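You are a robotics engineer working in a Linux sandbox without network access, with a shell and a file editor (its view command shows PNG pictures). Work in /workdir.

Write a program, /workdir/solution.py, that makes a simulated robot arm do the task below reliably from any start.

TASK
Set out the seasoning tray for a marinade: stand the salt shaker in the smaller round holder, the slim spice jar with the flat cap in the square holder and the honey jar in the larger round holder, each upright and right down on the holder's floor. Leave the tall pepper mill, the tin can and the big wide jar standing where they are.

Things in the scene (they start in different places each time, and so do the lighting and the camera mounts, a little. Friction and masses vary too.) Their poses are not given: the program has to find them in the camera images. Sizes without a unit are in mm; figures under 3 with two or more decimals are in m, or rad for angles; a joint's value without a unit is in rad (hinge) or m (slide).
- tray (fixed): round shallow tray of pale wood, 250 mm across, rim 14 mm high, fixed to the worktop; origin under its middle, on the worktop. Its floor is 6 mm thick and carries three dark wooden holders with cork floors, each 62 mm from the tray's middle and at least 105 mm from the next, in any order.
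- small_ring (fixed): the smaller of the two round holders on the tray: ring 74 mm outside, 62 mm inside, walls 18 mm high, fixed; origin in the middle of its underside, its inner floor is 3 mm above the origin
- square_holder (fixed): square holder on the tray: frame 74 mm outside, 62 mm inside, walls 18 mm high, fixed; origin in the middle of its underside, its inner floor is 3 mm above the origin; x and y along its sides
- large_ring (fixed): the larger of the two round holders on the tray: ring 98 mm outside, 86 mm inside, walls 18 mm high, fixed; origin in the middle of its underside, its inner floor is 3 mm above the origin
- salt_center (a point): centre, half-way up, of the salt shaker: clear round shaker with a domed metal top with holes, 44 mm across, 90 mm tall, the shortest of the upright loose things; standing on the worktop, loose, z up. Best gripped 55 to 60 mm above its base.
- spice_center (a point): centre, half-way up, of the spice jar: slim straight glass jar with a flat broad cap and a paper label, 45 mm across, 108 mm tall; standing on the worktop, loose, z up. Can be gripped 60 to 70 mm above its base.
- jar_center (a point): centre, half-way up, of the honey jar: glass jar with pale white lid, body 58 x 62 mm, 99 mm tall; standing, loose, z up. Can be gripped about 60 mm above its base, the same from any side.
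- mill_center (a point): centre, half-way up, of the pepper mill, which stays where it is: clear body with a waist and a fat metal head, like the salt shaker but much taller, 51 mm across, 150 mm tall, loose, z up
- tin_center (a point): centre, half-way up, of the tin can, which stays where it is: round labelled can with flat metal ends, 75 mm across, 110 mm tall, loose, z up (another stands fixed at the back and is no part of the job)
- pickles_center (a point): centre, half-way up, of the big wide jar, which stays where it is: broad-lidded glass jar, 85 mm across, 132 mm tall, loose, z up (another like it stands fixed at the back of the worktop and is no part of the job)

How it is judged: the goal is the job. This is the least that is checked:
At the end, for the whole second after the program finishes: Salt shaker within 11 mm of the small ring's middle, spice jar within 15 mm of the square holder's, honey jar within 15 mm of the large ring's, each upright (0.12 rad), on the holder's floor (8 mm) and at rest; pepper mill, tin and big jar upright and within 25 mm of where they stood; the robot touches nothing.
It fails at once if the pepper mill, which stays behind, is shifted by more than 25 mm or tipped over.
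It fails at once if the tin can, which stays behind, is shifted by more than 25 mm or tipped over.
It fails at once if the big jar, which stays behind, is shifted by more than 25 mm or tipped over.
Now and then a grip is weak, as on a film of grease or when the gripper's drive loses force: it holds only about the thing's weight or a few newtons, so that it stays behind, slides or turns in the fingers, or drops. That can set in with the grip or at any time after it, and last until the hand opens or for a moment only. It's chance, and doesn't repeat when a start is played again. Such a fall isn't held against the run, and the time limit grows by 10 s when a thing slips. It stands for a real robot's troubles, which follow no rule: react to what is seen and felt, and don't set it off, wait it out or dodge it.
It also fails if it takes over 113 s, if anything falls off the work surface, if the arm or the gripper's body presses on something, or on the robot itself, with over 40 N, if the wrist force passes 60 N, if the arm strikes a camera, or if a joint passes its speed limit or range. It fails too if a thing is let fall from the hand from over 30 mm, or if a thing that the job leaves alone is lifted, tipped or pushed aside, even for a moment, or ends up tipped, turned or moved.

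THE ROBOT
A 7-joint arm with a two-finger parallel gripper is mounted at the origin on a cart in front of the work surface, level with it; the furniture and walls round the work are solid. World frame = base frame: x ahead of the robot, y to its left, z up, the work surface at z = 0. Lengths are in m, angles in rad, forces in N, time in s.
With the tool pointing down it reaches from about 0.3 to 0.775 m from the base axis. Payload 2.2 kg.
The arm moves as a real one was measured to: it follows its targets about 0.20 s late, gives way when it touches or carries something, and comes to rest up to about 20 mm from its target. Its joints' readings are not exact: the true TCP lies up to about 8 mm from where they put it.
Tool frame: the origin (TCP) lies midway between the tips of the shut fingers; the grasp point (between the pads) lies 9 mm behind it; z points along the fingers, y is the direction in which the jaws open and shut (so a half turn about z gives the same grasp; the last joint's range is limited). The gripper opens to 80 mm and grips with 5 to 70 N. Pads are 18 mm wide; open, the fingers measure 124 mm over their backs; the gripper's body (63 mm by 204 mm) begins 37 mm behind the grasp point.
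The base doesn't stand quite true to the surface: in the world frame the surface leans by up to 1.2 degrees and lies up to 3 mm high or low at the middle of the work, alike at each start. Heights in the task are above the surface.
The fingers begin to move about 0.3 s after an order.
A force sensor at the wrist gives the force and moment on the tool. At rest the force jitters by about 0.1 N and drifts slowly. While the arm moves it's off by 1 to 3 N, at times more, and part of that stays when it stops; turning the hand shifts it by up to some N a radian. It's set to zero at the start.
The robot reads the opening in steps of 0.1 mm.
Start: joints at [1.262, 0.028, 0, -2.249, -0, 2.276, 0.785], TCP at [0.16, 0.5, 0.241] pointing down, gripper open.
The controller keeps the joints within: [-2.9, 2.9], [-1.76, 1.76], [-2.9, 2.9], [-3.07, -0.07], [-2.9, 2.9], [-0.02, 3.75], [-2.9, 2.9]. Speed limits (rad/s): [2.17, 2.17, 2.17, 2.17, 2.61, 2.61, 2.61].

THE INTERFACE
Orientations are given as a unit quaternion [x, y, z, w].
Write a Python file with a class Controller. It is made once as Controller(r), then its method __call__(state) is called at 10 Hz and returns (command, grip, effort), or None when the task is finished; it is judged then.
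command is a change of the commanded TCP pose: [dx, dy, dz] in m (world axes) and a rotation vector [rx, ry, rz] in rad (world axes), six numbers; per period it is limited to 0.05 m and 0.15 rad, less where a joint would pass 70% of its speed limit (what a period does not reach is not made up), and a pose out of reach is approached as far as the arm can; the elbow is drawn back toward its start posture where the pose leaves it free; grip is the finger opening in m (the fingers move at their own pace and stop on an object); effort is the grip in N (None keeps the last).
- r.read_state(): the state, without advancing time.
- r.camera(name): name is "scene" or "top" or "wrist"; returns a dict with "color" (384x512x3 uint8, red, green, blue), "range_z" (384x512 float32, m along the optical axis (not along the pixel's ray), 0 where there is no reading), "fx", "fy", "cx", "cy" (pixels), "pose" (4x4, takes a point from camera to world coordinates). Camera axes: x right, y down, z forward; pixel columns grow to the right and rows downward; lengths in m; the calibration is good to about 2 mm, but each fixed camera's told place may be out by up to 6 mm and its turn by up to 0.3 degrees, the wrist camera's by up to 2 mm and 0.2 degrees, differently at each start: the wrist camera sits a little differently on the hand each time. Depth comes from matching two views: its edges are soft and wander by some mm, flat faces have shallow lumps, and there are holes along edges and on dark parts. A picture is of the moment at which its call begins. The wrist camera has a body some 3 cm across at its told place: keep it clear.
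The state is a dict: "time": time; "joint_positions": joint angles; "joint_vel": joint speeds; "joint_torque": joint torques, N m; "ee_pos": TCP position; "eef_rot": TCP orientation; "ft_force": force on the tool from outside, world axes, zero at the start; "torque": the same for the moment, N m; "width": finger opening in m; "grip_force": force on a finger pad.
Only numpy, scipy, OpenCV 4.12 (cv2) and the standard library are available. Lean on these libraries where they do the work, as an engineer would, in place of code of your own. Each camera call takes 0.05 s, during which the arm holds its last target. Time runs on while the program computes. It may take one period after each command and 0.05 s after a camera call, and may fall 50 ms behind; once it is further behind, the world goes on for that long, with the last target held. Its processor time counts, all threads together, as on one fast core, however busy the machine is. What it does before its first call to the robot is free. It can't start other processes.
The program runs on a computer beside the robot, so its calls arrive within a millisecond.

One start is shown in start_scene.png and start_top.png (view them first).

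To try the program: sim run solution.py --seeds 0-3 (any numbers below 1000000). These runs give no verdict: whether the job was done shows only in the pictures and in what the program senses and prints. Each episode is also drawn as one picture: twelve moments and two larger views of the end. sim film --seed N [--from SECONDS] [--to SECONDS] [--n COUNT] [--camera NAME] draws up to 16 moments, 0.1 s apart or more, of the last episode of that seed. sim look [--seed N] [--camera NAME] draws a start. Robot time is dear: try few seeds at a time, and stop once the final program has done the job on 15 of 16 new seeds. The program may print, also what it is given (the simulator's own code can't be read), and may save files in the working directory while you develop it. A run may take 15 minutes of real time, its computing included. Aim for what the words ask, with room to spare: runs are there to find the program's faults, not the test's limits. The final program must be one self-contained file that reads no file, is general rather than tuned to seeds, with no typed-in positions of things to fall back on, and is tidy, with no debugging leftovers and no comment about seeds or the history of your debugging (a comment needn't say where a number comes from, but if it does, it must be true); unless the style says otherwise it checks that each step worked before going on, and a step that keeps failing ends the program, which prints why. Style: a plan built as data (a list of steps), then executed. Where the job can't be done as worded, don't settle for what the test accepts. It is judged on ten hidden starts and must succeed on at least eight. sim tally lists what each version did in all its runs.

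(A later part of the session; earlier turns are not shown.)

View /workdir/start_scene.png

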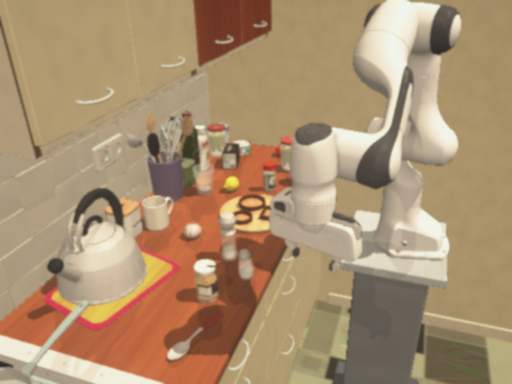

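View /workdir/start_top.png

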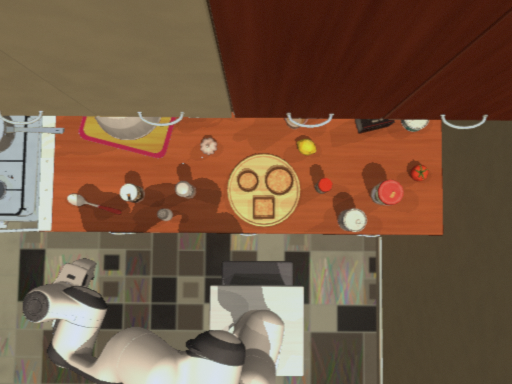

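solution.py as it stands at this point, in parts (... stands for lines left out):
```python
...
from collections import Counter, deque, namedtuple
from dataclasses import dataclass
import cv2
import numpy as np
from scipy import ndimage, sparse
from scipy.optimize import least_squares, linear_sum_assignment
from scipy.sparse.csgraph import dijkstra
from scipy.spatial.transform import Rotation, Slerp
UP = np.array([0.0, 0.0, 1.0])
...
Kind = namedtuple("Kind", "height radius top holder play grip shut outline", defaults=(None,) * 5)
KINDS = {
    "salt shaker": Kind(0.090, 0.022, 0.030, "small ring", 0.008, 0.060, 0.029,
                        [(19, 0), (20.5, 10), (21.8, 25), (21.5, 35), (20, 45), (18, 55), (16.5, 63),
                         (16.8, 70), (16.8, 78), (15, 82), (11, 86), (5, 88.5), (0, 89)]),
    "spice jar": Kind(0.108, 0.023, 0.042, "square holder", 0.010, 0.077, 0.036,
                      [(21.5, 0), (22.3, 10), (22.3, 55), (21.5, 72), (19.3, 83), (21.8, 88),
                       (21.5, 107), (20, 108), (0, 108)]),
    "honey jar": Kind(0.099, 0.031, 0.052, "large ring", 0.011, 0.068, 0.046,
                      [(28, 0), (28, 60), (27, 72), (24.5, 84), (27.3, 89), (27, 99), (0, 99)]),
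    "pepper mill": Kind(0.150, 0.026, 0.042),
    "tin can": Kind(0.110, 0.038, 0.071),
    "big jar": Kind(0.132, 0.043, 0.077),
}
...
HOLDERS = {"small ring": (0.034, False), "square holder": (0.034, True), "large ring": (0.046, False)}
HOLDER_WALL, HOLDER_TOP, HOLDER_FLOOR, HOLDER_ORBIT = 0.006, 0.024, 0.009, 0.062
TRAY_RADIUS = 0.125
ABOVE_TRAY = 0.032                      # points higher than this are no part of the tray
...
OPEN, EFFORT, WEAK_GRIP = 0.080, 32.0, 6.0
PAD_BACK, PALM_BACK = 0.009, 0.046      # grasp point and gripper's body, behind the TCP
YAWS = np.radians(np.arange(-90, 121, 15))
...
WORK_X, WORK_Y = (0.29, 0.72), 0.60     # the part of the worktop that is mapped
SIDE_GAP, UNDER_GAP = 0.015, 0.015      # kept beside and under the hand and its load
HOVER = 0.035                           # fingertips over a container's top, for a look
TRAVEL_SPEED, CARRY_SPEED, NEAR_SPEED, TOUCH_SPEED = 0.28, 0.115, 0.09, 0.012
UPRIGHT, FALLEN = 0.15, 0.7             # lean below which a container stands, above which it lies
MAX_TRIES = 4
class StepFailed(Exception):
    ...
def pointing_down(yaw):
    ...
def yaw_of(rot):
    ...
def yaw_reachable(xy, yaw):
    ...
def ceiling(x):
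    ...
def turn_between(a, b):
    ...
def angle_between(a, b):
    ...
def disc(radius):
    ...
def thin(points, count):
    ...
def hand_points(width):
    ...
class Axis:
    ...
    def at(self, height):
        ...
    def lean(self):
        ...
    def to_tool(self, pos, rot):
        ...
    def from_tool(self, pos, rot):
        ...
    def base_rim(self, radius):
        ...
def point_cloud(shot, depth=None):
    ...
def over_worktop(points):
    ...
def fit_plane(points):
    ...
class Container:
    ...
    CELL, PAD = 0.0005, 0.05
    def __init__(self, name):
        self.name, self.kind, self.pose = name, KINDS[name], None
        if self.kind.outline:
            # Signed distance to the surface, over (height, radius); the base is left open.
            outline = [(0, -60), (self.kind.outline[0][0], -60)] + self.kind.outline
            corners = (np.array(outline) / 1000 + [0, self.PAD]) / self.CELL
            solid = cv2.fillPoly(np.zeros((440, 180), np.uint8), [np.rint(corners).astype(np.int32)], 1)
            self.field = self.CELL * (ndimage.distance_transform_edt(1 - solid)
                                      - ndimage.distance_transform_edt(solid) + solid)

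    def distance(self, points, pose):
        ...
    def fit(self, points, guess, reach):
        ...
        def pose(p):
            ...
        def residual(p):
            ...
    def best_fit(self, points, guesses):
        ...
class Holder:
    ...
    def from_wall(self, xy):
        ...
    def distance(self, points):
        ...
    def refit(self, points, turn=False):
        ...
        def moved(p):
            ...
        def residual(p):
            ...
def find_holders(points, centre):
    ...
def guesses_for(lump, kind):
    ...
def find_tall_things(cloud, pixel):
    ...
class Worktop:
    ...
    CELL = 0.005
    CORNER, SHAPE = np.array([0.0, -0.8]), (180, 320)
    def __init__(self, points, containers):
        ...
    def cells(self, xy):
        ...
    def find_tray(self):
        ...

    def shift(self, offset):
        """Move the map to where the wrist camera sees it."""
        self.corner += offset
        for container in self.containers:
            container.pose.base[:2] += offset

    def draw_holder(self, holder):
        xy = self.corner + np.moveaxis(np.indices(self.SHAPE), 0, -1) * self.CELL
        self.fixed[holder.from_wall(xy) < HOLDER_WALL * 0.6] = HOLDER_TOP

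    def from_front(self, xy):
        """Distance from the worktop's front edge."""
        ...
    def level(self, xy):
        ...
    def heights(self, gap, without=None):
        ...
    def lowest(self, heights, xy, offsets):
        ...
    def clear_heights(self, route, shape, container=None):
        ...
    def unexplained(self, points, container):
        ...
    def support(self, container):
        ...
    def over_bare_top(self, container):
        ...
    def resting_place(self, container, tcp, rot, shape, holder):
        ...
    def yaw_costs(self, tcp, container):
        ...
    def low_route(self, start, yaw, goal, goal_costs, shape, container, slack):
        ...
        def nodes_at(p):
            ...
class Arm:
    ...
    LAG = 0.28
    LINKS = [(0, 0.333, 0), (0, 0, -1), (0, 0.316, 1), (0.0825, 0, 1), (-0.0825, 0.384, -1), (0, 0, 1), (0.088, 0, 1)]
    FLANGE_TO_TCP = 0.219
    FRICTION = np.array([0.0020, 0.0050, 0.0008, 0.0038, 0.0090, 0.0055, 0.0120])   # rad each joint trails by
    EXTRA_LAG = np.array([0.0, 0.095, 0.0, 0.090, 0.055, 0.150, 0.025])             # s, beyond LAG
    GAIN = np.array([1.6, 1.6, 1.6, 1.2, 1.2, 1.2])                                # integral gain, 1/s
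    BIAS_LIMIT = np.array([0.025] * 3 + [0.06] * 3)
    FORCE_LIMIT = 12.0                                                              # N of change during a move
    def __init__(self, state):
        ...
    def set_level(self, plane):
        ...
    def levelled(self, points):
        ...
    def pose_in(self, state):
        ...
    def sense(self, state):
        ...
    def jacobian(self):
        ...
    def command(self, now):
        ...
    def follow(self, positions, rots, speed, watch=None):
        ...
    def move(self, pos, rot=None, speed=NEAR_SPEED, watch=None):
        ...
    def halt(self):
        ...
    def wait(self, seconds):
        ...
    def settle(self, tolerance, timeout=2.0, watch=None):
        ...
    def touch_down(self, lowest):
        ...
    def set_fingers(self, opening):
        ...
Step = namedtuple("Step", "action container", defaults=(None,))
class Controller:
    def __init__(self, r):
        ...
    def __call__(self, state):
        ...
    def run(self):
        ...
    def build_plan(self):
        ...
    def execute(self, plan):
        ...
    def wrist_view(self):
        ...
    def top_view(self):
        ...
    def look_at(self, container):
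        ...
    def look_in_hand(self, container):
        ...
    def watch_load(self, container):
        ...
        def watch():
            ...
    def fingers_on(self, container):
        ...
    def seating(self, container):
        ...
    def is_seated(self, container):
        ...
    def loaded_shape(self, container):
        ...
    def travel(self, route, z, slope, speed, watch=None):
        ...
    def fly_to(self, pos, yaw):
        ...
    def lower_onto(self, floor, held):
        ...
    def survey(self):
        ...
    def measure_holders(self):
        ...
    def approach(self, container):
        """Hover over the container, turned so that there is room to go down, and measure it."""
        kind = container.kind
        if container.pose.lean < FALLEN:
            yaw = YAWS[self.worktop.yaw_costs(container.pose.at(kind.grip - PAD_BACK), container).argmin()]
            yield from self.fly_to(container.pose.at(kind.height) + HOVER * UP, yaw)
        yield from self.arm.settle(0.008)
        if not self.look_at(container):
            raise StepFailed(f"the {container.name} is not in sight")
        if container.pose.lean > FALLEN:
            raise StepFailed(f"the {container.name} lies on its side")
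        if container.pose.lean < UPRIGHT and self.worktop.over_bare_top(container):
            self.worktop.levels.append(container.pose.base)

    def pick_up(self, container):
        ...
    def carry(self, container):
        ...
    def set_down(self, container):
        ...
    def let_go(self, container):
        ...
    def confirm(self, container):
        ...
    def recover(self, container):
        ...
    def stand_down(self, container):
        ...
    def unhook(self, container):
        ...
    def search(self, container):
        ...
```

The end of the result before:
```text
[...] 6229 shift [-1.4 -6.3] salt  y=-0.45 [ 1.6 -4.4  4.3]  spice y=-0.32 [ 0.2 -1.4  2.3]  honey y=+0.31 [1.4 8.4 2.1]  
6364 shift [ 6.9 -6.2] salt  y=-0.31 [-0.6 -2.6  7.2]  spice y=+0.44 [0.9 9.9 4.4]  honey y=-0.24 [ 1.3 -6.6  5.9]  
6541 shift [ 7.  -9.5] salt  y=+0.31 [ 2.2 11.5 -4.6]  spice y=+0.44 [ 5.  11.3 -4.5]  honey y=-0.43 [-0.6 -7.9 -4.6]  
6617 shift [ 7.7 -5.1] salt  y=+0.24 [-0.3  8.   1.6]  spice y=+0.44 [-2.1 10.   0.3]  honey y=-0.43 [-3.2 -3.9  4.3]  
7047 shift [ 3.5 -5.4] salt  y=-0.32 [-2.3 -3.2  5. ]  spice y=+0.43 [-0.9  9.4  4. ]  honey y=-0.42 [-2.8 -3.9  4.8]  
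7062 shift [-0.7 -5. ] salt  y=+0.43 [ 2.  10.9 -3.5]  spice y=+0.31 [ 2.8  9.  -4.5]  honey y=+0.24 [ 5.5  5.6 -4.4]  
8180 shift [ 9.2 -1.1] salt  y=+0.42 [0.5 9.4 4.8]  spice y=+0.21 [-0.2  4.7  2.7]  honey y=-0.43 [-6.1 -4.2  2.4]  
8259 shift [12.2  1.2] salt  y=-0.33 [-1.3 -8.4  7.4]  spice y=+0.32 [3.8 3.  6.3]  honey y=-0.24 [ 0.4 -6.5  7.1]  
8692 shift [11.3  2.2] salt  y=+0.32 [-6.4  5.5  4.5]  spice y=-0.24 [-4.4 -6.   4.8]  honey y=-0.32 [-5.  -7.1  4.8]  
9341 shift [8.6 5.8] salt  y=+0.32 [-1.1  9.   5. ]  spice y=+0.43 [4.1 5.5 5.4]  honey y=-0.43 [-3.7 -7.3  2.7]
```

```bash
cd /workdir; python3 - <<'E'
s=open('/workdir/solution.py').read()
def rep(a,b):
    global s
    assert s.count(a)==1,(s.count(a),a)
    s=s.replace(a,b)
rep("""name, KINDS[name], None
""","""name, KINDS[name], None
        self.measured = False   # by the wrist camera
""")
rep('''    def draw_holder(''','''    def correct_around(self, container, offset):
        """Pass the map's error at a newly measured container on to its neighbours, which share it."""
        container.measured = True
        for other in self.containers:
            if not other.measured and np.linalg.norm(other.pose.base - container.pose.base) < 0.28:
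                other.pose.base[:2] += offset[:2]

    def draw_holder(''')
rep('''        kind = container.kind
        if container.pose.lean < FALLEN:''','''        kind, expected = container.kind, container.pose
        if container.pose.lean < FALLEN:''')
rep('''lies on its side")
''','''lies on its side")
        if not container.measured:
            self.worktop.correct_around(container, container.pose.at(kind.grip) - expected.at(kind.grip))
''')
open('/workdir/solution.py','w').write(s)
E
cat solution.py; awk 'length>120' solution.py
```

```text
"""Set out the seasoning tray: salt shaker, spice jar and honey jar, each into its holder.

The top camera maps the worktop and tells the containers apart.  Everything that needs
precision is measured with the wrist camera, which shares the arm's calibration error, by
fitting the known shapes to its depth picture.  The job is a list of steps; each step checks
its result, and after a failure the container is stood down safely and gripped afresh.

All poses are in a frame levelled with the worktop, in metres and radians.
"""
from collections import Counter, deque, namedtuple
from dataclasses import dataclass

import cv2
import numpy as np
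from scipy import ndimage, sparse
from scipy.optimize import least_squares, linear_sum_assignment
from scipy.sparse.csgraph import dijkstra
from scipy.spatial.transform import Rotation, Slerp

UP = np.array([0.0, 0.0, 1.0])

# Containers.  top: diameter of the top as the top camera sees it; play: how far from its holder's
# middle it may stand; grip: height of the grasp point, high enough for the gripper's body to clear
# the top; shut: opening ordered to grip it, just under its width, so that the fingers do not close
# on its top if it slides down; outline: (radius, height) in mm.
Kind = namedtuple("Kind", "height radius top holder play grip shut outline", defaults=(None,) * 5)
KINDS = {
    "salt shaker": Kind(0.090, 0.022, 0.030, "small ring", 0.008, 0.060, 0.029,
                        [(19, 0), (20.5, 10), (21.8, 25), (21.5, 35), (20, 45), (18, 55), (16.5, 63),
                         (16.8, 70), (16.8, 78), (15, 82), (11, 86), (5, 88.5), (0, 89)]),
    "spice jar": Kind(0.108, 0.023, 0.042, "square holder", 0.010, 0.077, 0.036,
                      [(21.5, 0), (22.3, 10), (22.3, 55), (21.5, 72), (19.3, 83), (21.8, 88),
                       (21.5, 107), (20, 108), (0, 108)]),
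    "honey jar": Kind(0.099, 0.031, 0.052, "large ring", 0.011, 0.068, 0.046,
                      [(28, 0), (28, 60), (27, 72), (24.5, 84), (27.3, 89), (27, 99), (0, 99)]),
    "pepper mill": Kind(0.150, 0.026, 0.042),
    "tin can": Kind(0.110, 0.038, 0.071),
    "big jar": Kind(0.132, 0.043, 0.077),
}

# Holders: (half the size over the middle of the wall, whether it is square).
HOLDERS = {"small ring": (0.034, False), "square holder": (0.034, True), "large ring": (0.046, False)}
HOLDER_WALL, HOLDER_TOP, HOLDER_FLOOR, HOLDER_ORBIT = 0.006, 0.024, 0.009, 0.062
TRAY_RADIUS = 0.125
ABOVE_TRAY = 0.032                      # points higher than this are no part of the tray

# Gripper.
OPEN, EFFORT, WEAK_GRIP = 0.080, 32.0, 6.0
PAD_BACK, PALM_BACK = 0.009, 0.046      # grasp point and gripper's body, behind the TCP
YAWS = np.radians(np.arange(-90, 121, 15))

# Room to move in.
WORK_X, WORK_Y = (0.29, 0.72), 0.60     # the part of the worktop that is mapped
SIDE_GAP, UNDER_GAP = 0.015, 0.015      # kept beside and under the hand and its load
HOVER = 0.035                           # fingertips over a container's top, for a look
TRAVEL_SPEED, CARRY_SPEED, NEAR_SPEED, TOUCH_SPEED = 0.28, 0.115, 0.09, 0.012
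UPRIGHT, FALLEN = 0.15, 0.7             # lean below which a container stands, above which it lies
MAX_TRIES = 4


class StepFailed(Exception):
    """A step did not have its intended result."""


# --------------------------------------------------------------------------- geometry

def pointing_down(yaw):
    """Tool orientation(s) with the fingers down and the wrist camera toward `yaw`."""
    yaw = np.asarray(yaw, float)
    return Rotation.from_euler("xz", np.stack([np.full_like(yaw, np.pi), yaw], -1))


def yaw_of(rot):
    x = rot.apply([1, 0, 0])
    return np.arctan2(x[1], x[0])


def yaw_reachable(xy, yaw):
    """Whether the last joint stays well inside its range."""
    return np.abs(np.pi / 4 + np.arctan2(xy[..., 1], xy[..., 0]) - yaw) < 2.6


def ceiling(x):
    """Highest TCP position at which the wrist stays clear of the wall cupboards and their handles."""
    return np.interp(x, [0.50, 0.54, 0.555], [0.30, 0.235, 0.19])


def turn_between(a, b):
    return Rotation.align_vectors([b], [a])[0]


def angle_between(a, b):
    return np.arccos(np.clip(a @ b, -1, 1))


def disc(radius):
    """Round mask, radius in cells."""
    n = int(np.ceil(radius))
    return (np.hypot(*np.mgrid[-n:n + 1, -n:n + 1]) <= radius + 0.25).astype(np.uint8)


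def thin(points, count):
    return points[np.linspace(0, len(points) - 1, min(count, len(points))).astype(int)]


def hand_points(width):
    """Points on the undersides of the fingers, the gripper's body and the camera (tool frame)."""
    fingers = [(x, s * (width / 2 + y), 0) for x in (-0.01, 0.01) for y in (0, 0.02) for s in (-1, 1)]
    body = [(x, y, -PALM_BACK) for x in (-0.032, 0, 0.032) for y in np.linspace(-0.102, 0.102, 9)]
    camera = [(x, y, -0.074) for x in (0.06, 0.092) for y in (-0.026, 0.010)]
    return np.array(fingers + body + camera)


@dataclass
class Axis:
    """Pose of a container: the middle of its base and the direction from there to its top."""
    base: np.ndarray
    up: np.ndarray

    def at(self, height):
        return self.base + height * self.up

    @property
    def lean(self):
        return angle_between(self.up, UP)

    def to_tool(self, pos, rot):
        return Axis(rot.inv().apply(self.base - pos), rot.inv().apply(self.up))

    def from_tool(self, pos, rot):
        return Axis(pos + rot.apply(self.base), rot.apply(self.up))

    def base_rim(self, radius):
        a = np.arange(8) * np.pi / 4
        rim = radius * np.c_[np.cos(a), np.sin(a), np.zeros(8)]
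        return np.vstack([self.base + turn_between(UP, self.up).apply(rim), self.base])


# --------------------------------------------------------------------------- perception

def point_cloud(shot, depth=None):
    """World points of every pixel, NaN where there is no reading."""
    z = shot["range_z"] if depth is None else depth
    z = np.where(z > 0, z, np.nan)
    v, u = np.indices(z.shape)
    rays = np.stack([(u - shot["cx"]) / shot["fx"], (v - shot["cy"]) / shot["fy"], np.ones_like(z)], -1)
    return (rays * z[..., None]) @ shot["pose"][:3, :3].T + shot["pose"][:3, 3]


def over_worktop(points):
    x, y = points[..., 0], points[..., 1]
    return (x > WORK_X[0]) & (x < WORK_X[1]) & (np.abs(y) < WORK_Y)


def fit_plane(points):
    """Coefficients (a, b, c) of the worktop, z = a x + b y + c."""
    points = thin(points[np.abs(points[:, 2]) < 0.03], 5000)
    if len(points) < 200:
        raise StepFailed("the worktop is not in view")
    design = np.c_[points[:, :2], np.ones(len(points))]
    return least_squares(lambda p: design @ p - points[:, 2], [0, 0, np.median(points[:, 2])],
                         jac=lambda p: design.copy(), loss="cauchy", f_scale=0.0015).x


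class Container:
    """A loose container: its kind, its believed pose and a fit of its shape to depth points."""
    CELL, PAD = 0.0005, 0.05

    def __init__(self, name):
        self.name, self.kind, self.pose = name, KINDS[name], None
        self.measured = False   # by the wrist camera
        if self.kind.outline:
            # Signed distance to the surface, over (height, radius); the base is left open.
            outline = [(0, -60), (self.kind.outline[0][0], -60)] + self.kind.outline
            corners = (np.array(outline) / 1000 + [0, self.PAD]) / self.CELL
            solid = cv2.fillPoly(np.zeros((440, 180), np.uint8), [np.rint(corners).astype(np.int32)], 1)
            self.field = self.CELL * (ndimage.distance_transform_edt(1 - solid)
                                      - ndimage.distance_transform_edt(solid) + solid)

    def distance(self, points, pose):
        height = (points - pose.base) @ pose.up
        radius = np.linalg.norm(points - pose.base - height[:, None] * pose.up, axis=1)
        return ndimage.map_coordinates(self.field, [(height + self.PAD) / self.CELL, radius / self.CELL],
                                       order=1, mode="nearest")

    def fit(self, points, guess, reach):
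        """Pose that fits the points within `reach` of the guessed surface, or None."""
        points = points[np.linalg.norm(points - guess.at(self.kind.height / 2), axis=1) < 0.09]
        points = points[(self.distance(points, guess) < reach) & ((points - guess.base) @ guess.up > 0.004)]
        if len(points) < 150:
            return None
        points = thin(points, 400)
        frame = turn_between(UP, guess.up).as_matrix()

        def pose(p):
            up = frame @ np.array([p[3] / self.kind.grip, p[4] / self.kind.grip, 1])
            up /= np.linalg.norm(up)
            return Axis(guess.at(self.kind.grip) + p[:3] - self.kind.grip * up, up)

        def residual(p):
            return 1000 * self.distance(points, pose(p / 1000))

        p = np.zeros(5)
        for loss in ("soft_l1", "cauchy"):
            p = least_squares(residual, p, loss=loss, f_scale=1.5, xtol=1e-3, ftol=1e-3, max_nfev=20).x
        return pose(p / 1000) if np.mean(np.abs(residual(p)) < 2.5) > 0.7 else None

    def best_fit(self, points, guesses):
        """Of the fits from several guesses, the one that explains most of the points, or None."""
        points = thin(points, 2500)
        poses = [pose for guess in guesses if (pose := self.fit(points, guess, 0.02))]
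        return max(poses, key=lambda pose: np.exp(-(self.distance(points, pose) / 0.002) ** 2).sum(), default=None)


@dataclass
class Holder:
    """A holder: `origin` is on the worktop under its middle."""
    half: float
    square: bool
    origin: np.ndarray
    angle: float = 0.0

    def from_wall(self, xy):
        """Sideways distance from the middle of the wall."""
        d = xy - self.origin[:2]
        if not self.square:
            return np.abs(np.linalg.norm(d, axis=-1) - self.half)
        c, s = np.cos(self.angle), np.sin(self.angle)
        return np.abs(np.abs(d @ np.array([[c, -s], [s, c]])).max(-1) - self.half)

    def distance(self, points):
        """Signed distance from the wall's top and sides."""
        side = self.from_wall(points[:, :2]) - HOLDER_WALL / 2
        above = points[:, 2] - self.origin[2] - HOLDER_TOP
        return np.hypot(side.clip(0), above.clip(0)) + np.maximum(side, above).clip(None, 0)

    def refit(self, points, turn=False):
        """This holder moved onto the wall points near it, or None if too few fit."""
        height = points[:, 2] - self.origin[2]
        points = points[(height > 0.015) & (height < 0.031)]
        points = thin(points[self.from_wall(points[:, :2]) < 0.010], 600)
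        if len(points) < 150:
            return None

        def moved(p):
            return Holder(self.half, self.square, self.origin + p[:3] / 1000, self.angle + turn * p[3] / 30)

        def residual(p):
            return np.r_[1000 * moved(p).distance(points), 0.3 * p]

        fit = least_squares(residual, np.zeros(4), loss="cauchy", f_scale=1.5, xtol=1e-3, ftol=1e-4)
        return moved(fit.x) if np.mean(np.abs(fit.fun) < 2) > 0.7 else None


def find_holders(points, centre):
    """The three holders in a wrist view of the tray, by matching their walls' outlines."""
    cell, n, t = 0.002, 80, 30
    ground = np.median(points[np.abs(np.linalg.norm(points[:, :2] - centre, axis=1) - 0.15) < 0.015, 2])
    walls = points[np.abs(points[:, 2] - ground - HOLDER_TOP) < 0.006, :2] - centre
    edges = (np.arange(-n, n + 2) - 0.5) * cell
    picture = cv2.GaussianBlur((np.histogram2d(*walls.T, bins=edges)[0] > 0).astype(np.float32), (0, 0), 1)
    grid = np.moveaxis(np.mgrid[-t:t + 1, -t:t + 1], 0, -1) * cell
    holders = {}
    for name, (half, square) in HOLDERS.items():
        matches = []
        for angle in np.radians(np.arange(0, 90, 5)) if square else [0.0]:
            outline = Holder(half, square, np.zeros(3), angle).from_wall(grid) < HOLDER_WALL / 2
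            scores = cv2.matchTemplate(picture, outline.astype(np.float32), cv2.TM_CCOEFF_NORMED)
            _, score, _, (col, row) = cv2.minMaxLoc(scores)
            matches.append((score, row, col, angle))
        score, row, col, angle = max(matches)
        xy = centre + (np.array([row, col]) + t - n) * cell
        holders[name] = Holder(half, square, np.r_[xy, ground], angle).refit(points, turn=True)
        if score < 0.5 or holders[name] is None:
            raise StepFailed(f"the {name} was not found on the tray")
    return holders


def guesses_for(lump, kind):
    """Poses from which to fit a container to a lump of points: standing, leaning and lying."""
    height = np.percentile(lump[:, 2], 98)
    top = np.r_[lump[lump[:, 2] > height - 0.012, :2].mean(0), height]
    if height > kind.height - 0.02:
        ups = [UP] + [Rotation.from_euler("yz", [0.4, turn]).apply(UP) for turn in np.arange(5) * 2 * np.pi / 5]
        return [Axis(top - kind.height * up, up) for up in ups]
    middle = lump.mean(0) - 0.7 * kind.radius * UP
    along = np.linalg.svd(lump - lump.mean(0), full_matrices=False)[2][0]
    return [Axis(middle - up * kind.height / 2, up) for up in (along, -along)]


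def find_tall_things(cloud, pixel):
    """(xy, height, top diameter, pixel mask) of everything that stands up in the top view."""
    z = cloud[..., 2]
    labels, count = ndimage.label(over_worktop(cloud) & (z > 0.065) & (z < 0.2))
    found = []
    for label in range(1, count + 1):
        mask = labels == label
        if mask.sum() >= 30:
            height = np.percentile(z[mask], 85)
            top = cloud[mask & (z > height - 0.015)]
            found.append((np.median(top[:, :2], 0), height, 2 * np.sqrt(len(top) / np.pi) * pixel(height), mask))
    return found


# --------------------------------------------------------------------------- map and routes

class Worktop:
    """Height map of the worktop, with the containers drawn in at their believed poses."""
    CELL = 0.005
    CORNER, SHAPE = np.array([0.0, -0.8]), (180, 320)

    def __init__(self, points, containers):
        self.containers = containers
        self.corner = self.CORNER.copy()
        self.levels = []
        self.fixed = np.zeros(self.SHAPE, np.float32)
        np.maximum.at(self.fixed, self.cells(points[:, :2]), points[:, 2])
        self.fixed[self.fixed < 0.005] = 0
        seen = np.zeros(self.SHAPE, bool)
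        seen[self.cells(points[points[:, 2] > -0.03, :2])] = True
        rows = np.nonzero(seen)[0]
        self.front_row = int(np.percentile(rows, 0.5))
        # What lies behind the last thing seen is hidden by the cupboards and counts as solid.
        behind = ~np.logical_or.accumulate(ndimage.binary_closing(seen, disc(1))[::-1])[::-1]
        behind[:self.front_row] = False
        self.fixed[behind] = 0.5

    def cells(self, xy):
        index = np.rint((xy - self.corner) / self.CELL).astype(int)
        return index[..., 0].clip(0, self.SHAPE[0] - 1), index[..., 1].clip(0, self.SHAPE[1] - 1)

    def find_tray(self):
        raised = ((self.fixed > 0) & (self.fixed < 0.035)).astype(np.float32)
        shape = disc(TRAY_RADIUS / self.CELL).astype(np.float32)
< truncated lines 335-707 >
... hand; fails if the grip has let it slip."""
        if self.arm.squeeze < WEAK_GRIP or not self.fingers_on(container):
            raise StepFailed(f"the grip on the {container.name} has gone slack")
        points, pos, rot = self.wrist_view()
        pose = container.fit(points[points[:, 2] > ABOVE_TRAY], self.held.from_tool(pos, rot), 0.012)
        if pose is None:
            raise StepFailed(f"the {container.name} has slipped from its place in the hand")
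        container.pose, now = pose, pose.to_tool(pos, rot)
        shift = np.linalg.norm(now.at(container.kind.grip) - self.held.at(container.kind.grip))
        if shift > 0.005 or angle_between(now.up, self.held.up) > 0.12:
            raise StepFailed(f"the {container.name} has slipped in the fingers")
        return points, now

    def watch_load(self, container):
        """A check to be made in each period while the load moves."""
        def watch():
            try:
                self.look_in_hand(container)
            except StepFailed:
                self.arm.halt()
                raise
        return watch

    def fingers_on(self, container):
        return self.arm.width > container.kind.shut + 0.001

    def seating(self, container):
        """How far the container is from its holder's middle, and above its floor."""
        off = container.pose.base - self.holders[container.kind.holder].origin - HOLDER_FLOOR * UP
        return np.hypot(*off[:2]), off[2]

    def is_seated(self, container):
        aside, above = self.seating(container)
        return aside < container.kind.play and abs(above) < 0.005 and container.pose.lean < 0.12

    # ---- moving about

    def loaded_shape(self, container):
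        return np.vstack([hand_points(self.arm.width), self.held.base_rim(container.kind.radius)])

    def travel(self, route, z, slope, speed, watch=None):
        """Follow a route of (x, y, yaw) rows, no lower than `z`, on ramps no steeper than `slope`."""
        arm, xy, rots = self.arm, route[:, :2], pointing_down(route[:, 2])
        along = np.r_[0, np.cumsum(np.linalg.norm(np.diff(route * [1, 1, 0.1], axis=0), axis=1))]
        z = (z - slope * (np.abs(along - along[:, None]) - 0.01).clip(0)).max(1)
        if np.any(z > ceiling(xy[:, 0]) + 0.01):
            raise StepFailed("the way leads too near the cupboards")
        if z[0] > arm.ref_pos[2] + 0.003:
            yield from arm.move(np.r_[xy[0], z[0]], rots[0], watch=watch)
        yield from arm.follow(np.vstack([arm.ref_pos, np.c_[xy, z]]),
                              Rotation.concatenate([arm.ref_rot, rots]), speed, watch)

    def fly_to(self, pos, yaw):
        """Take the empty hand to `pos`, over everything on the way."""
        start = self.arm.ref_pos
        route = np.linspace([*start[:2], yaw_of(self.arm.ref_rot)], [*pos[:2], yaw], 60)
        z = self.worktop.clear_heights(route, hand_points(OPEN))
        z = np.maximum(z, np.minimum(np.linspace(start[2], pos[2], len(z)), ceiling(route[:, 0])))
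        yield from self.travel(route, z, 0.4, TRAVEL_SPEED)
        if self.arm.ref_pos[2] > pos[2] + 0.003:
            yield from self.arm.move(pos, speed=0.15)

    def lower_onto(self, floor, held):
        """Lower the load until it is borne; returns how far above `floor` that was."""
        arm = self.arm
        seated = floor - arm.ref_rot.apply(held.base)
        if arm.ref_pos[2] > seated[2] + 0.005:
            yield from arm.move(seated + 0.005 * UP, speed=0.04)
            yield from arm.settle(0.002, timeout=1.0)
        yield from arm.touch_down(seated[2] - 0.005)
        return arm.pos[2] - seated[2]

    # ---- steps

    def survey(self):
        """Level the frame, map the worktop and name the containers by height and width."""
        yield
        cloud, pixel = self.top_view()
        self.arm.set_level(fit_plane(cloud[over_worktop(cloud)]))
        cloud = self.arm.levelled(cloud)
        things = find_tall_things(cloud, pixel)
        misfit = np.array([[np.hypot(height - c.kind.height, top - c.kind.top) for _, height, top, _ in things]
                           for c in self.containers])
        rows, cols = linear_sum_assignment(misfit)
        if len(rows) < len(self.containers) or misfit[rows, cols].max() > 0.015:
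            raise StepFailed("the six containers were not all recognised")
        rest = over_worktop(cloud)
        for container, col in zip(self.containers, cols):
            container.pose = Axis(np.r_[things[col][0], 0], UP)
            rest &= ~ndimage.binary_dilation(things[col][3], iterations=7)
        self.worktop = Worktop(cloud[rest], self.containers)
        self.tray = self.worktop.find_tray()

    def measure_holders(self):
        """Find the holders from close by, and bring the map into line with the arm."""
        yield from self.fly_to(np.r_[self.tray[0] + 0.015, self.tray[1], 0.17], 0.0)
        yield from self.arm.settle(0.01)
        holders = find_holders(self.wrist_view()[0], self.tray)
        origins = np.array([holder.origin for holder in holders.values()])
        middle = least_squares(lambda p: np.linalg.norm(origins[:, :2] - p, axis=1) - HOLDER_ORBIT, self.tray)
        if np.abs(middle.fun).max() > 0.005:
            raise StepFailed("the holders found are not spaced round the tray's middle")
        self.worktop.shift(middle.x - self.tray)
        self.worktop.levels.append(origins.mean(0))
        for holder in holders.values():
            self.worktop.draw_holder(holder)
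        self.tray, self.holders = middle.x, holders

    def approach(self, container):
        """Hover over the container, turned so that there is room to go down, and measure it."""
        kind, expected = container.kind, container.pose
        if container.pose.lean < FALLEN:
            yaw = YAWS[self.worktop.yaw_costs(container.pose.at(kind.grip - PAD_BACK), container).argmin()]
            yield from self.fly_to(container.pose.at(kind.height) + HOVER * UP, yaw)
        yield from self.arm.settle(0.008)
        if not self.look_at(container):
            raise StepFailed(f"the {container.name} is not in sight")
        if container.pose.lean > FALLEN:
            raise StepFailed(f"the {container.name} lies on its side")
        if not container.measured:
            self.worktop.correct_around(container, container.pose.at(kind.grip) - expected.at(kind.grip))
        if container.pose.lean < UPRIGHT and self.worktop.over_bare_top(container):
            self.worktop.levels.append(container.pose.base)

    def pick_up(self, container):
        """Go down round the container, grip it and see that it comes up with the hand."""
        arm, kind, pose, upright = self.arm, container.kind, container.pose, self.arm.ref_rot
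        up = pose.up if pose.lean > UPRIGHT else UP
        tcp = pose.at(kind.grip) - PAD_BACK * up
        yield from arm.move(tcp + (kind.height - kind.grip + PAD_BACK + 0.012) * up, turn_between(UP, up) * upright)
        yield from arm.settle(0.003)
        yield from arm.move(tcp, speed=0.06)
        yield from arm.settle(0.0015, timeout=1.2)
        yield from arm.set_fingers(kind.shut)
        if not kind.shut + 0.001 < arm.width < 2.2 * kind.radius:
            raise StepFailed(f"the fingers shut to {1000 * arm.width:.0f} mm on the {container.name}")
        points, pos, rot = self.wrist_view()
        pose = container.fit(points[points[:, 2] > ABOVE_TRAY], pose, 0.012)
        if pose is None:
            raise StepFailed(f"the {container.name} is not seen between the fingers")
        self.held, watch = pose.to_tool(pos, rot), self.watch_load(container)
        lift = UNDER_GAP + 0.06 * angle_between(up, UP)
        yield from arm.move(arm.ref_pos + lift * UP, watch=watch)
        if up is not UP:
            yield from arm.move(arm.ref_pos, upright, watch=watch)
        yield from arm.settle(0.005, watch=watch)
        self.held = self.look_in_hand(container)[1]

    def carry(self, container):
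        """Bring the load over its holder, by a route on which it stays low."""
        arm, shape, watch = self.arm, self.loaded_shape(container), self.watch_load(container)
        seated = self.holders[container.kind.holder].origin + (HOLDER_FLOOR + self.held.base[2]) * UP
        yaw_costs = self.worktop.yaw_costs(seated, container)
        for slack in (0.002, 0.006, 0.012, 0.02):      # for the corners that smoothing cuts
            route = self.worktop.low_route(arm.ref_pos, yaw_of(arm.ref_rot), seated, yaw_costs, shape, container, slack)
            z = self.worktop.clear_heights(route, shape, container)
            if np.all(z <= ceiling(route[:, 0])):
                break
        yield from self.travel(route, z, 0.8, CARRY_SPEED, watch)
        yield from arm.settle(0.006, watch=watch)

    def set_down(self, container):
        """Centre the load on the holder as seen now, and lower it until the floor bears it."""
        arm, name, watch = self.arm, container.kind.holder, self.watch_load(container)
        points, held = self.look_in_hand(container)
        holder = self.holders[name].refit(points)
        if holder and np.linalg.norm(holder.origin - self.holders[name].origin) < 0.007:
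            self.holders[name] = holder
        origin = self.holders[name].origin
        yield from arm.move(origin + (HOLDER_TOP + 0.007) * UP - arm.ref_rot.apply(held.base), watch=watch)
        yield from arm.settle(0.0025, watch=watch)
        if (yield from self.lower_onto(origin + HOLDER_FLOOR * UP, held)) > 0.006:
            raise StepFailed(f"the {container.name} stopped short of the holder's floor")
        container.pose = Axis(origin + HOLDER_FLOOR * UP, UP)

    def let_go(self, container):
        """Open the fingers and draw them off the container."""
        arm, kind = self.arm, container.kind
        yield from arm.set_fingers(OPEN)
        if arm.width < OPEN - 0.008:
            raise StepFailed("the fingers did not open")
        if self.held and arm.squeeze > 0.3:
            yield from self.unhook(container)
        self.held, back = None, -arm.ref_rot.apply(UP)
        rise = max(container.pose.at(kind.height)[2], kind.height) + HOVER - arm.ref_pos[2]
        if rise > 0:
            yield from arm.move(arm.ref_pos + rise * back / back[2], speed=0.12)

    def confirm(self, container):
        """See that the container stands upright on its holder's floor."""
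        yield from self.arm.settle(0.01)
        if not self.look_at(container):
            raise StepFailed(f"the {container.name} is not in sight")
        aside, above = self.seating(container)
        report = (f"the {container.name} is {1000 * aside:.1f} mm from the {container.kind.holder}'s middle, "
                  f"{1000 * above:+.1f} mm from its floor, leaning {container.pose.lean:.2f} rad")
        if not self.is_seated(container):
            raise StepFailed(report)
        print(f"{self.arm.time:.1f} s: {report}")

    # ---- after a failure

    def recover(self, container):
        """Stand down whatever is still in the fingers, let go, and see where the container is."""
        yield from self.arm.wait(0.4)
        for action in (self.stand_down, self.let_go, self.search):
            try:
                yield from action(container)
            except StepFailed as why:
                print(f"{self.arm.time:.1f} s: while recovering, {why}")

    def stand_down(self, container):
        """Put a load that is still between the fingers upright on the nearest level spot."""
        arm, kind = self.arm, container.kind
        if self.held is None:
            return
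        points, pos, rot = self.wrist_view()
        was = self.held.from_tool(pos, rot)
        container.pose = Axis(np.r_[was.base[:2], self.worktop.level(was.base[:2])], UP)
        guesses = [Axis(was.at(-slide), was.up) for slide in (0, 0.012, 0.024, 0.036)]
        pose = container.best_fit(points[points[:, 2] > ABOVE_TRAY], guesses) if self.fingers_on(container) else None
        if pose is None:
            return
        container.pose, self.held = pose, pose.to_tool(pos, rot)
        if pose.lean > FALLEN or self.held.at(kind.height)[2] > -PAD_BACK:
            return      # hardly in the fingers any more: moving the hand would only push it over
        if pose.lean > UPRIGHT:
            turn = turn_between(pose.up, UP)
            yield from arm.move(pose.base + turn.apply(pos - pose.base), turn * rot)
            container.pose = Axis(pose.base, UP)
        spot = self.worktop.resting_place(container, arm.ref_pos, arm.ref_rot, self.loaded_shape(container),
                                          self.holders[kind.holder])
        if spot is None:
            spot = np.r_[pose.base[:2], self.worktop.support(container)]
        elif np.linalg.norm(spot[:2] - pose.base[:2]) > 0.003:
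            yield from arm.move(np.r_[(spot - arm.ref_rot.apply(self.held.base))[:2], arm.ref_pos[2]], speed=0.06)
            yield from arm.settle(0.003)
            points, pos, rot = self.wrist_view()
            guesses = [Axis(self.held.from_tool(pos, rot).at(-slide), UP) for slide in (0, 0.015)]
            pose = container.best_fit(points[points[:, 2] > ABOVE_TRAY], guesses)
            self.held = pose.to_tool(pos, rot) if pose else self.held
        container.pose = Axis(spot, UP)
        if self.fingers_on(container):
            yield from self.lower_onto(spot, self.held)

    def unhook(self, container):
        """Free an open finger that has caught under a lid: slide it down, then away from the container."""
        arm = self.arm
        room = PALM_BACK + self.held.at(container.kind.height)[2] - 0.003
        arm.touching = True
        yield from arm.move(arm.ref_pos + np.clip(room, 0, 0.015) * arm.ref_rot.apply(UP), speed=0.03)
        yield from arm.wait(0.4)
        arm.touching = False
        points, pos, rot = self.wrist_view()
        pose = container.fit(points[points[:, 2] > ABOVE_TRAY], container.pose, 0.022)
        if pose:
            container.pose = pose
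            aside = pose.to_tool(pos, rot).at(container.kind.grip)[1]
            yield from arm.move(pos + rot.apply([0, np.clip(aside, -0.008, 0.008), 0]), speed=0.03)
            yield from arm.settle(0.003, timeout=1.0)

    def search(self, container):
        """Look for the container under the hand, then from higher up."""
        arm = self.arm
        if angle_between(arm.ref_rot.apply(UP), -UP) > 0.01:
            yield from arm.move(arm.ref_pos, pointing_down(yaw_of(arm.ref_rot)))
        yield from arm.settle(0.01)
        if not self.look_at(container):
            yield from arm.move(np.r_[arm.ref_pos[:2], min(ceiling(arm.ref_pos[0]), 0.24)], speed=0.15)
            yield from arm.settle(0.01)
            if not self.look_at(container):
                raise StepFailed(f"the {container.name} is not in sight")
            turn = np.linalg.pinv(jacobian) @ np.r_[self.ref_pos - last_pos, (self.ref_rot * last_rot.inv()).as_rotvec()]
```

```bash
cd /workdir; python3 - <<'E'
s=open('/workdir/solution.py').read()
def rep(a,b):
    global s
    assert s.count(a)==1,(s.count(a),a)
    s=s.replace(a,b)
rep("[0.50, 0.54, 0.555], [0.30, 0.235, 0.19]","[0.48, 0.53, 0.555], [0.30, 0.225, 0.19]")
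rep("""            turn = np.linalg.pinv(jacobian) @ np.r_[self.ref_pos - last_pos, (self.ref_rot * last_rot.inv()).as_rotvec()]
""","""            advance = np.r_[self.ref_pos - last_pos, (self.ref_rot * last_rot.inv()).as_rotvec()]
            turn = np.linalg.pinv(jacobian) @ advance
""")
open('/workdir/solution.py','w').write(s)
E
sed -n 330,600p solution.py; python3 dev/mc.py 1
```

```bash
cd /workdir; sim run solution.py --seeds 100-107
```

```text
        return index[..., 0].clip(0, self.SHAPE[0] - 1), index[..., 1].clip(0, self.SHAPE[1] - 1)

    def find_tray(self):
        raised = ((self.fixed > 0) & (self.fixed < 0.035)).astype(np.float32)
        shape = disc(TRAY_RADIUS / self.CELL).astype(np.float32)
        _, score, _, (col, row) = cv2.minMaxLoc(cv2.filter2D(raised, -1, shape / shape.sum()))
        if score < 0.5:
            raise StepFailed("the tray was not found")
        return self.corner + np.array([row, col]) * self.CELL

    def shift(self, offset):
        """Move the map to where the wrist camera sees it."""
        self.corner += offset
        for container in self.containers:
            container.pose.base[:2] += offset

    def correct_around(self, container, offset):
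        """Pass the map's error at a newly measured container on to its neighbours, which share it."""
        container.measured = True
        for other in self.containers:
            if not other.measured and np.linalg.norm(other.pose.base - container.pose.base) < 0.28:
                other.pose.base[:2] += offset[:2]

    def draw_holder(self, holder):
        xy = self.corner + np.moveaxis(np.indices(self.SHAPE), 0, -1) * self.CELL
        self.fixed[holder.from_wall(xy) < HOLDER_WALL * 0.6] = HOLDER_TOP

    def from_front(self, xy):
        """Distance from the worktop's front edge."""
        return xy[..., 0] - self.corner[0] - self.front_row * self.CELL

    def level(self, xy):
        """Height of the bare worktop as the arm has measured it nearby."""
        if not self.levels:
            return np.zeros(np.shape(xy)[:-1])
        known = np.array(self.levels)
        weight = 1 / (np.sum((np.asarray(xy)[..., None, :] - known[:, :2]) ** 2, -1) + 1e-4)
        return weight @ known[:, 2] / weight.sum(-1)

    def heights(self, gap, without=None):
        """The height map, everything in it grown sideways by `gap`."""
        heights = self.fixed.copy()
        for container in self.containers:
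            if container is not without:
                kind, pose = container.kind, container.pose
                ends = [tuple(int(i) for i in self.cells(pose.at(h)[:2])[::-1]) for h in (0, kind.height)]
                top = kind.height * abs(pose.up[2]) + 2 * kind.radius * np.hypot(*pose.up[:2]) + max(pose.base[2], 0)
                drawn = cv2.line(np.zeros(self.SHAPE, np.uint8), *ends, 1)
                heights = np.maximum(heights, cv2.dilate(drawn, disc(kind.radius / self.CELL)) * np.float32(top))
        return cv2.dilate(heights, disc(gap / self.CELL))

    def lowest(self, heights, xy, offsets):
        """TCP height at which the first of the points at `offsets` from it meets the map."""
        return (heights[self.cells(xy[..., None, :] + offsets[..., :2])] - offsets[..., 2]).max(-1) + self.level(xy)

    def clear_heights(self, route, shape, container=None):
        """TCP heights that clear the map along a route of (x, y, yaw) rows."""
        offsets = shape @ pointing_down(route[:, 2]).as_matrix().transpose(0, 2, 1)
        return self.lowest(self.heights(SIDE_GAP, container), route[:, :2], offsets) + UNDER_GAP

    def unexplained(self, points, container):
        """The largest lump of points that is not on the map, `container` left out."""
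        points = points[over_worktop(points)]
        floor = self.heights(0.008, container)[self.cells(points[:, :2])] + self.level(container.pose.base[:2])
        points = points[points[:, 2] > floor + 0.01]
        cells, counts = self.cells(points[:, :2]), np.zeros(self.SHAPE)
        np.add.at(counts, cells, 1)
        labels = ndimage.label(counts > 3)[0][cells]
        return points[labels == np.bincount(labels[labels > 0], minlength=2)[1:].argmax() + 1]

    def support(self, container):
        """Height of what is under the container."""
        xy = container.pose.base[:2]
        return self.heights(container.kind.radius, container)[self.cells(xy)] + self.level(xy)

    def over_bare_top(self, container):
        return self.support(container) == self.level(container.pose.base[:2])

    def resting_place(self, container, tcp, rot, shape, holder):
        """The nearest level spot to which the load can be taken without lifting it, or None.

        Its own holder is preferred to the bare worktop."""
        base = container.pose.base[:2]
        spots = base + np.mgrid[-12:13, -12:13].reshape(2, -1).T * 0.008
        bare = self.heights(container.kind.radius + 0.012, container)[self.cells(spots)] < 0.007
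        bare[len(spots) // 2] = self.over_bare_top(container)
        spots = spots[bare & (self.from_front(spots) > 0.035)]
        spots = np.vstack([holder.origin + HOLDER_FLOOR * UP, np.c_[spots, self.level(spots)]])
        moves = spots[:, :2] - base
        cost = np.linalg.norm(moves, axis=1)
        cost[0] -= 0.04
        heights = self.heights(0.010, container)
        way = self.lowest(heights, tcp[:2] + np.linspace(0, moves, 16), rot.apply(shape))
        cost[way.max(0) > np.maximum(tcp[2], way[0]) + 0.003] = np.inf
        room = self.lowest(heights, tcp[:2] + moves, rot.apply(hand_points(OPEN)))
        cost[room > tcp[2] + spots[:, 2] - container.pose.base[2] - 0.005] = np.inf
        return spots[cost.argmin()] if cost.min() < 0.12 else None

    def yaw_costs(self, tcp, container):
        """Cost of each of YAWS for having the open hand at `tcp`: low with room around it."""
        offsets = hand_points(OPEN) @ pointing_down(YAWS).as_matrix().transpose(0, 2, 1)
        costs = np.where(yaw_reachable(tcp, YAWS), 0.02 * np.abs(YAWS), np.inf)
        for gap, cost in ((0.006, np.inf), (0.012, 0.5), (0.020, 0.1), (0.030, 0.03)):
            costs[self.lowest(self.heights(gap, container), tcp[:2], offsets) + 0.008 > tcp[2]] += cost
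        if np.isinf(costs).all():
            raise StepFailed(f"no room for the hand around the {container.name}")
        return costs

    def low_route(self, start, yaw, goal, goal_costs, shape, container, slack):
        """Rows (x, y, yaw) of a short route that goes round things, so that the load stays low."""
        step = 0.01
        xs = np.arange(min(start[0], 0.36), max(start[0], 0.60) + step, step)
        ys = np.arange(min(start[1], goal[1]) - 0.08, max(start[1], goal[1]) + 0.08, step)
        xy = np.stack(np.meshgrid(xs, ys, indexing="ij"), -1)
        maps = [self.heights(SIDE_GAP + extra, container) for extra in (slack, slack + 0.01)]
        lift = np.array([[self.lowest(m, xy, rot.apply(shape)) for m in maps] for rot in pointing_down(YAWS)])
        too_high = lift[:, 0].transpose(1, 2, 0) + UNDER_GAP > ceiling(xy[..., :1] + step)
        lift = (lift - lift.min()).transpose(1, 2, 3, 0)
        cost = 1 + 80 * lift[0] + 20 * lift[1] + (1200 * (0.12 - self.from_front(xy)).clip(0) ** 2)[..., None]
        cost[too_high | ~yaw_reachable(xy[:, :, None], YAWS)] = 1e3

        node = np.arange(cost.size).reshape(cost.shape)
        head, tail, all_ = slice(None, -1), slice(1, None), slice(None)
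        links = [((head, all_, all_), (tail, all_, all_), step), ((all_, head, all_), (all_, tail, all_), step),
                 ((head, head, all_), (tail, tail, all_), step * 2 ** 0.5),
                 ((head, tail, all_), (tail, head, all_), step * 2 ** 0.5),
                 ((all_, all_, head), (all_, all_, tail), 0.03)]
        a, b, weight = np.hstack([[node[i].ravel(), node[j].ravel(), length * (cost[i] + cost[j]).ravel() / 2]
                                  for i, j, length in links])
        graph = sparse.csr_matrix((weight, (a.astype(int), b.astype(int))), shape=(cost.size,) * 2)

        def nodes_at(p):
            return node[np.abs(xs - p[0]).argmin(), np.abs(ys - p[1]).argmin()]

        total, previous = dijkstra(graph, directed=False, return_predecessors=True,
                                   indices=nodes_at(start)[np.abs(YAWS - yaw).argmin()])
        chain = [nodes_at(goal)[np.argmin(total[nodes_at(goal)] + 3 * goal_costs)]]
        while previous[chain[-1]] >= 0:
            chain.append(previous[chain[-1]])
        i, j, k = np.unravel_index(chain[::-1], cost.shape)
        route = np.vstack([[*start[:2], yaw], np.c_[xs[i], ys[j], YAWS[k]], [*goal[:2], YAWS[k[-1]]]])
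        return ndimage.gaussian_filter1d(np.pad(route, ((4, 4), (0, 0)), "edge"), 1.3, axis=0, radius=4, mode="nearest")


# --------------------------------------------------------------------------- the arm

class Arm:
    """Makes the TCP follow a reference pose in spite of the arm's lag, friction and sag."""
    LAG = 0.28
    LINKS = [(0, 0.333, 0), (0, 0, -1), (0, 0.316, 1), (0.0825, 0, 1), (-0.0825, 0.384, -1), (0, 0, 1), (0.088, 0, 1)]
    FLANGE_TO_TCP = 0.219
    FRICTION = np.array([0.0020, 0.0050, 0.0008, 0.0038, 0.0090, 0.0055, 0.0120])   # rad each joint trails by
    EXTRA_LAG = np.array([0.0, 0.095, 0.0, 0.090, 0.055, 0.150, 0.025])             # s, beyond LAG
    GAIN = np.array([1.6, 1.6, 1.6, 1.2, 1.2, 1.2])                                # integral gain, 1/s
    BIAS_LIMIT = np.array([0.025] * 3 + [0.06] * 3)
    FORCE_LIMIT = 12.0                                                              # N of change during a move

    def __init__(self, state):
        self.time, self.state = state["time"], state
        self.set_level(np.zeros(3))
        self.bias, self.drag = np.zeros(6), np.zeros(7)
        self.grip, self.touching = OPEN, False

    def set_level(self, plane):
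        """From now on work in the frame in which `plane` is z = 0.  The arm must not have moved yet."""
        normal = np.r_[-plane[:2], 1]
        self.tilt, self.rise = turn_between(normal / np.linalg.norm(normal), UP), plane[2]
        self.sense(self.state)
        self.ref_pos, self.ref_rot = self.sent = self.pos, self.rot
        self.past = deque([(self.time - 1, *self.sent)], maxlen=8)

    def levelled(self, points):
        return (points - self.rise * UP) @ self.tilt.as_matrix().T

    def pose_in(self, state):
        return self.levelled(state["ee_pos"]), self.tilt * Rotation.from_quat(state["eef_rot"])

    def sense(self, state):
        self.dt, self.time, self.state = min(state["time"] - self.time, 0.16), state["time"], state
        self.pos, self.rot = self.pose_in(state)
        self.force, self.width, self.squeeze = state["ft_force"], state["width"], state["grip_force"]

    def jacobian(self):
        rot, pos, axes, origins = Rotation.identity(), np.zeros(3), [], []
        for (a, d, twist), angle in zip(self.LINKS, self.state["joint_positions"]):
            pos = pos + rot.apply([a, -twist * d, d * (twist == 0)])
            rot = rot * Rotation.from_euler("XZ", [twist * np.pi / 2, angle])
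            axes.append(rot.apply(UP))
            origins.append(pos)
        tcp = pos + self.FLANGE_TO_TCP * axes[-1]
        return np.hstack([np.cross(axes, tcp - np.array(origins)), axes]).T

    def command(self, now):
        """The change of the commanded pose for this period."""
        last_time, last_pos, last_rot = self.past[-1]
        period = max(now - last_time, 0.09)
        self.past.append((last_time + period, self.ref_pos, self.ref_rot))
        times, positions, rots = zip(*self.past)
        then = np.clip(self.time - self.LAG, times[0], times[-1])
        due_pos = [np.interp(then, times, column) for column in np.transpose(positions)]
        due_rot = Slerp(times, Rotation.concatenate(rots))(then)
        error = np.r_[due_pos - self.pos, (due_rot * self.rot.inv()).as_rotvec()]
        if not self.touching:
            trust = 0.25 + 0.75 * np.exp(-np.linalg.norm(self.ref_pos - due_pos) / 0.015)   # the lag is not exact
            self.bias = np.clip(self.bias + trust * self.GAIN * self.dt * error, -self.BIAS_LIMIT, self.BIAS_LIMIT)

        # Lead each joint by its own lag, and by its friction in the direction it was last asked to move.
        jacobian, turn = self.jacobian(), np.zeros(7)
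        if not self.touching:
            advance = np.r_[self.ref_pos - last_pos, (self.ref_rot * last_rot.inv()).as_rotvec()]
            turn = np.linalg.pinv(jacobian) @ advance
        self.drag += (np.sign(turn) - self.drag) * (1 - np.exp(-np.abs(turn) / 0.002))
        lead = self.bias + jacobian @ (self.FRICTION * self.drag + self.EXTRA_LAG * turn / period)

        pos, rot = self.ref_pos + lead[:3], Rotation.from_rotvec(lead[3:]) * self.ref_rot
        change = [pos - self.sent[0], (rot * self.sent[1].inv()).as_rotvec()]
        self.sent = pos, rot
        return self.tilt.inv().apply(change).ravel()

    def follow(self, positions, rots, speed, watch=None):
        """Run smoothly along a path that starts at the reference pose; stop on a collision."""
        turns = (rots[1:] * rots[:-1].inv()).magnitude()
        steps = np.maximum(np.linalg.norm(np.diff(positions, axis=0), axis=1) / speed, turns / 0.8)
        marks = np.r_[0, np.cumsum(steps + 1e-6)]
        slerp, ramp, force = Slerp(marks, rots), min(0.5, 0.3 + marks[-1]), self.force
        t, cruise = 0.0, max(marks[-1], ramp)
        while t < cruise + ramp:
            t = min(t + max(self.dt, 0.1), cruise + ramp)
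            done = np.clip([t, t - cruise], 0, ramp) ** 2 / (2 * ramp) @ [1, -1] + max(t - ramp, 0)
            mark = np.clip(done / cruise, 0, 1) * marks[-1]
            self.ref_pos = np.array([np.interp(mark, marks, column) for column in positions.T])
            self.ref_rot = slerp(mark)
            yield
            if np.linalg.norm(self.force - force) > self.FORCE_LIMIT:
                self.halt()
                self.touching = False
                raise StepFailed("the hand ran into something")
            if watch:
                watch()

    def move(self, pos, rot=None, speed=NEAR_SPEED, watch=None):
        rots = Rotation.concatenate([self.ref_rot, self.ref_rot if rot is None else rot])
        yield from self.follow(np.array([self.ref_pos, pos]), rots, speed, watch)

    def halt(self):
        """Stay where the arm is, rather than let it run on to the reference."""
        self.ref_pos = self.pos

    def wait(self, seconds):
        end = self.time + seconds
        while self.time < end - 0.01:
            yield

    def settle(self, tolerance, timeout=2.0, watch=None):
        """Wait until the TCP is slow and within `tolerance` of the reference."""
        end = self.time + timeout
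        while self.time < end:
            before = self.pos
            yield
            if watch:
                watch()
            if np.linalg.norm(self.pos - self.ref_pos) < tolerance and np.linalg.norm(self.pos - before) < 0.0008:
                return

    def touch_down(self, lowest):
        """Creep down until the load is borne from below, or the TCP reaches `lowest`."""
        before = self.force[2]
        yield
        free, borne, self.touching = (before + self.force[2]) / 2, 0, True
        while borne < 2 and self.pos[2] > lowest and self.ref_pos[2] > lowest - 0.015:
            self.ref_pos = self.ref_pos - TOUCH_SPEED * self.dt * UP
0 384 height pct [0.041 0.044 0.06  0.076 0.132] cpu 0.0610251970000002 yawcost [0.00523599 0.03665191 0.06659955 0.65617994]
```

```text
seed 100: ran (66.3 s)
  peaks (forces smoothed over 0.04 s; joint_speed as a share of its limit): {'wrist_N': 4.43, 'joint_speed': 0.35}
  printed:
    22.6 s: the salt shaker is 2.4 mm from the small ring's middle, +0.9 mm from its floor, leaning 0.06 rad
    43.8 s: the honey jar is 2.0 mm from the large ring's middle, -0.2 mm from its floor, leaning 0.01 rad
    65.0 s: the spice jar is 2.1 mm from the square holder's middle, -0.2 mm from its floor, leaning 0.02 rad
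    65.0 s: done, all three stand in their holders
seed 101: ran (64.45 s)
  peaks (forces smoothed over 0.04 s; joint_speed as a share of its limit): {'wrist_N': 4.55, 'joint_speed': 0.45}
  printed:
    20.4 s: the honey jar is 3.6 mm from the large ring's middle, +0.0 mm from its floor, leaning 0.02 rad
    41.6 s: the spice jar is 1.7 mm from the square holder's middle, -0.1 mm from its floor, leaning 0.02 rad
    63.1 s: the salt shaker is 2.7 mm from the small ring's middle, +1.0 mm from its floor, leaning 0.03 rad
    63.1 s: done, all three stand in their holders
seed 102: ran (70.6 s)
  peaks (forces smoothed over 0.04 s; joint_speed as a share of its limit): {'wrist_N': 6.19, 'joint_speed': 0.37}
  printed:
    20.4 s: the honey jar is 3.7 mm from the large ring's middle, -0.0 mm from its floor, leaning 0.02 rad
    39.1 s: the spice jar is 3.1 mm from the square holder's middle, -0.0 mm from its floor, leaning 0.02 rad
    46.1 s: step 'pick up' failed: the grip on the salt shaker has gone slack
    69.2 s: the salt shaker is 3.4 mm from the small ring's middle, +0.8 mm from its floor, leaning 0.06 rad
    69.2 s: done, all three stand in their holders
seed 103: ran (67.95 s)
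  peaks (forces smoothed over 0.04 s; joint_speed as a share of its limit): {'wrist_N': 5.35, 'joint_speed': 0.39}
  printed:
    21.0 s: the honey jar is 4.6 mm from the large ring's middle, -0.2 mm from its floor, leaning 0.03 rad
    41.9 s: the salt shaker is 2.7 mm from the small ring's middle, +0.9 mm from its floor, leaning 0.07 rad
    66.6 s: the spice jar is 2.5 mm from the square holder's middle, +0.6 mm from its floor, leaning 0.03 rad
    66.6 s: done, all three stand in their holders
seed 104: ran (80.7 s)
  peaks (forces smoothed over 0.04 s; joint_speed as a share of its limit): {'wrist_N': 5.14, 'joint_speed': 0.49}
  printed:
    21.3 s: the honey jar is 3.7 mm from the large ring's middle, -0.3 mm from its floor, leaning 0.02 rad
    46.1 s: the spice jar is 3.4 mm from the square holder's middle, -0.4 mm from its floor, leaning 0.02 rad
    53.0 s: step 'pick up' failed: the grip on the salt shaker has gone slack
    79.3 s: the salt shaker is 2.8 mm from the small ring's middle, +0.8 mm from its floor, leaning 0.06 rad
    79.3 s: done, all three stand in their holders
seed 105: ran (67.25 s)
  peaks (forces smoothed over 0.04 s; joint_speed as a share of its limit): {'wrist_N': 4.71, 'joint_speed': 0.44}
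  printed:
    20.4 s: the honey jar is 2.6 mm from the large ring's middle, -0.2 mm from its floor, leaning 0.01 rad
    43.9 s: the spice jar is 3.6 mm from the square holder's middle, -0.1 mm from its floor, leaning 0.02 rad
    65.9 s: the salt shaker is 2.9 mm from the small ring's middle, +1.2 mm from its floor, leaning 0.06 rad
    65.9 s: done, all three stand in their holders
seed 106: ran (63.05 s)
  peaks (forces smoothed over 0.04 s; joint_speed as a share of its limit): {'wrist_N': 3.99, 'joint_speed': 0.37}
  printed:
    22.1 s: the salt shaker is 1.4 mm from the small ring's middle, +1.2 mm from its floor, leaning 0.08 rad
    41.6 s: the honey jar is 5.0 mm from the large ring's middle, +0.1 mm from its floor, leaning 0.03 rad
    61.7 s: the spice jar is 2.2 mm from the square holder's middle, -0.1 mm from its floor, leaning 0.02 rad
    61.7 s: done, all three stand in their holders
seed 107: ran (70.05 s)
  peaks (forces smoothed over 0.04 s; joint_speed as a share of its limit): {'wrist_N': 4.65, 'joint_speed': 0.36}
  printed:
    20.0 s: the honey jar is 2.8 mm from the large ring's middle, -0.3 mm from its floor, leaning 0.01 rad
    44.2 s: the salt shaker is 2.3 mm from the small ring's middle, +1.0 mm from its floor, leaning 0.04 rad
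    68.7 s: the spice jar is 2.5 mm from the square holder's middle, -0.2 mm from its floor, leaning 0.01 rad
    68.7 s: done, all three stand in their holders
seed 100 drawn, picture: /workdir/pics/film_39_100.png
seed 101 drawn, picture: /workdir/pics/film_39_101.png
seed 102 drawn, picture: /workdir/pics/film_39_102.png
seed 103 drawn, picture: /workdir/pics/film_39_103.png
seed 104 drawn, picture: /workdir/pics/film_39_104.png
seed 105 drawn, picture: /workdir/pics/film_39_105.png
seed 106 drawn, picture: /workdir/pics/film_39_106.png
seed 107 drawn, picture: /workdir/pics/film_39_107.png
8 run
```

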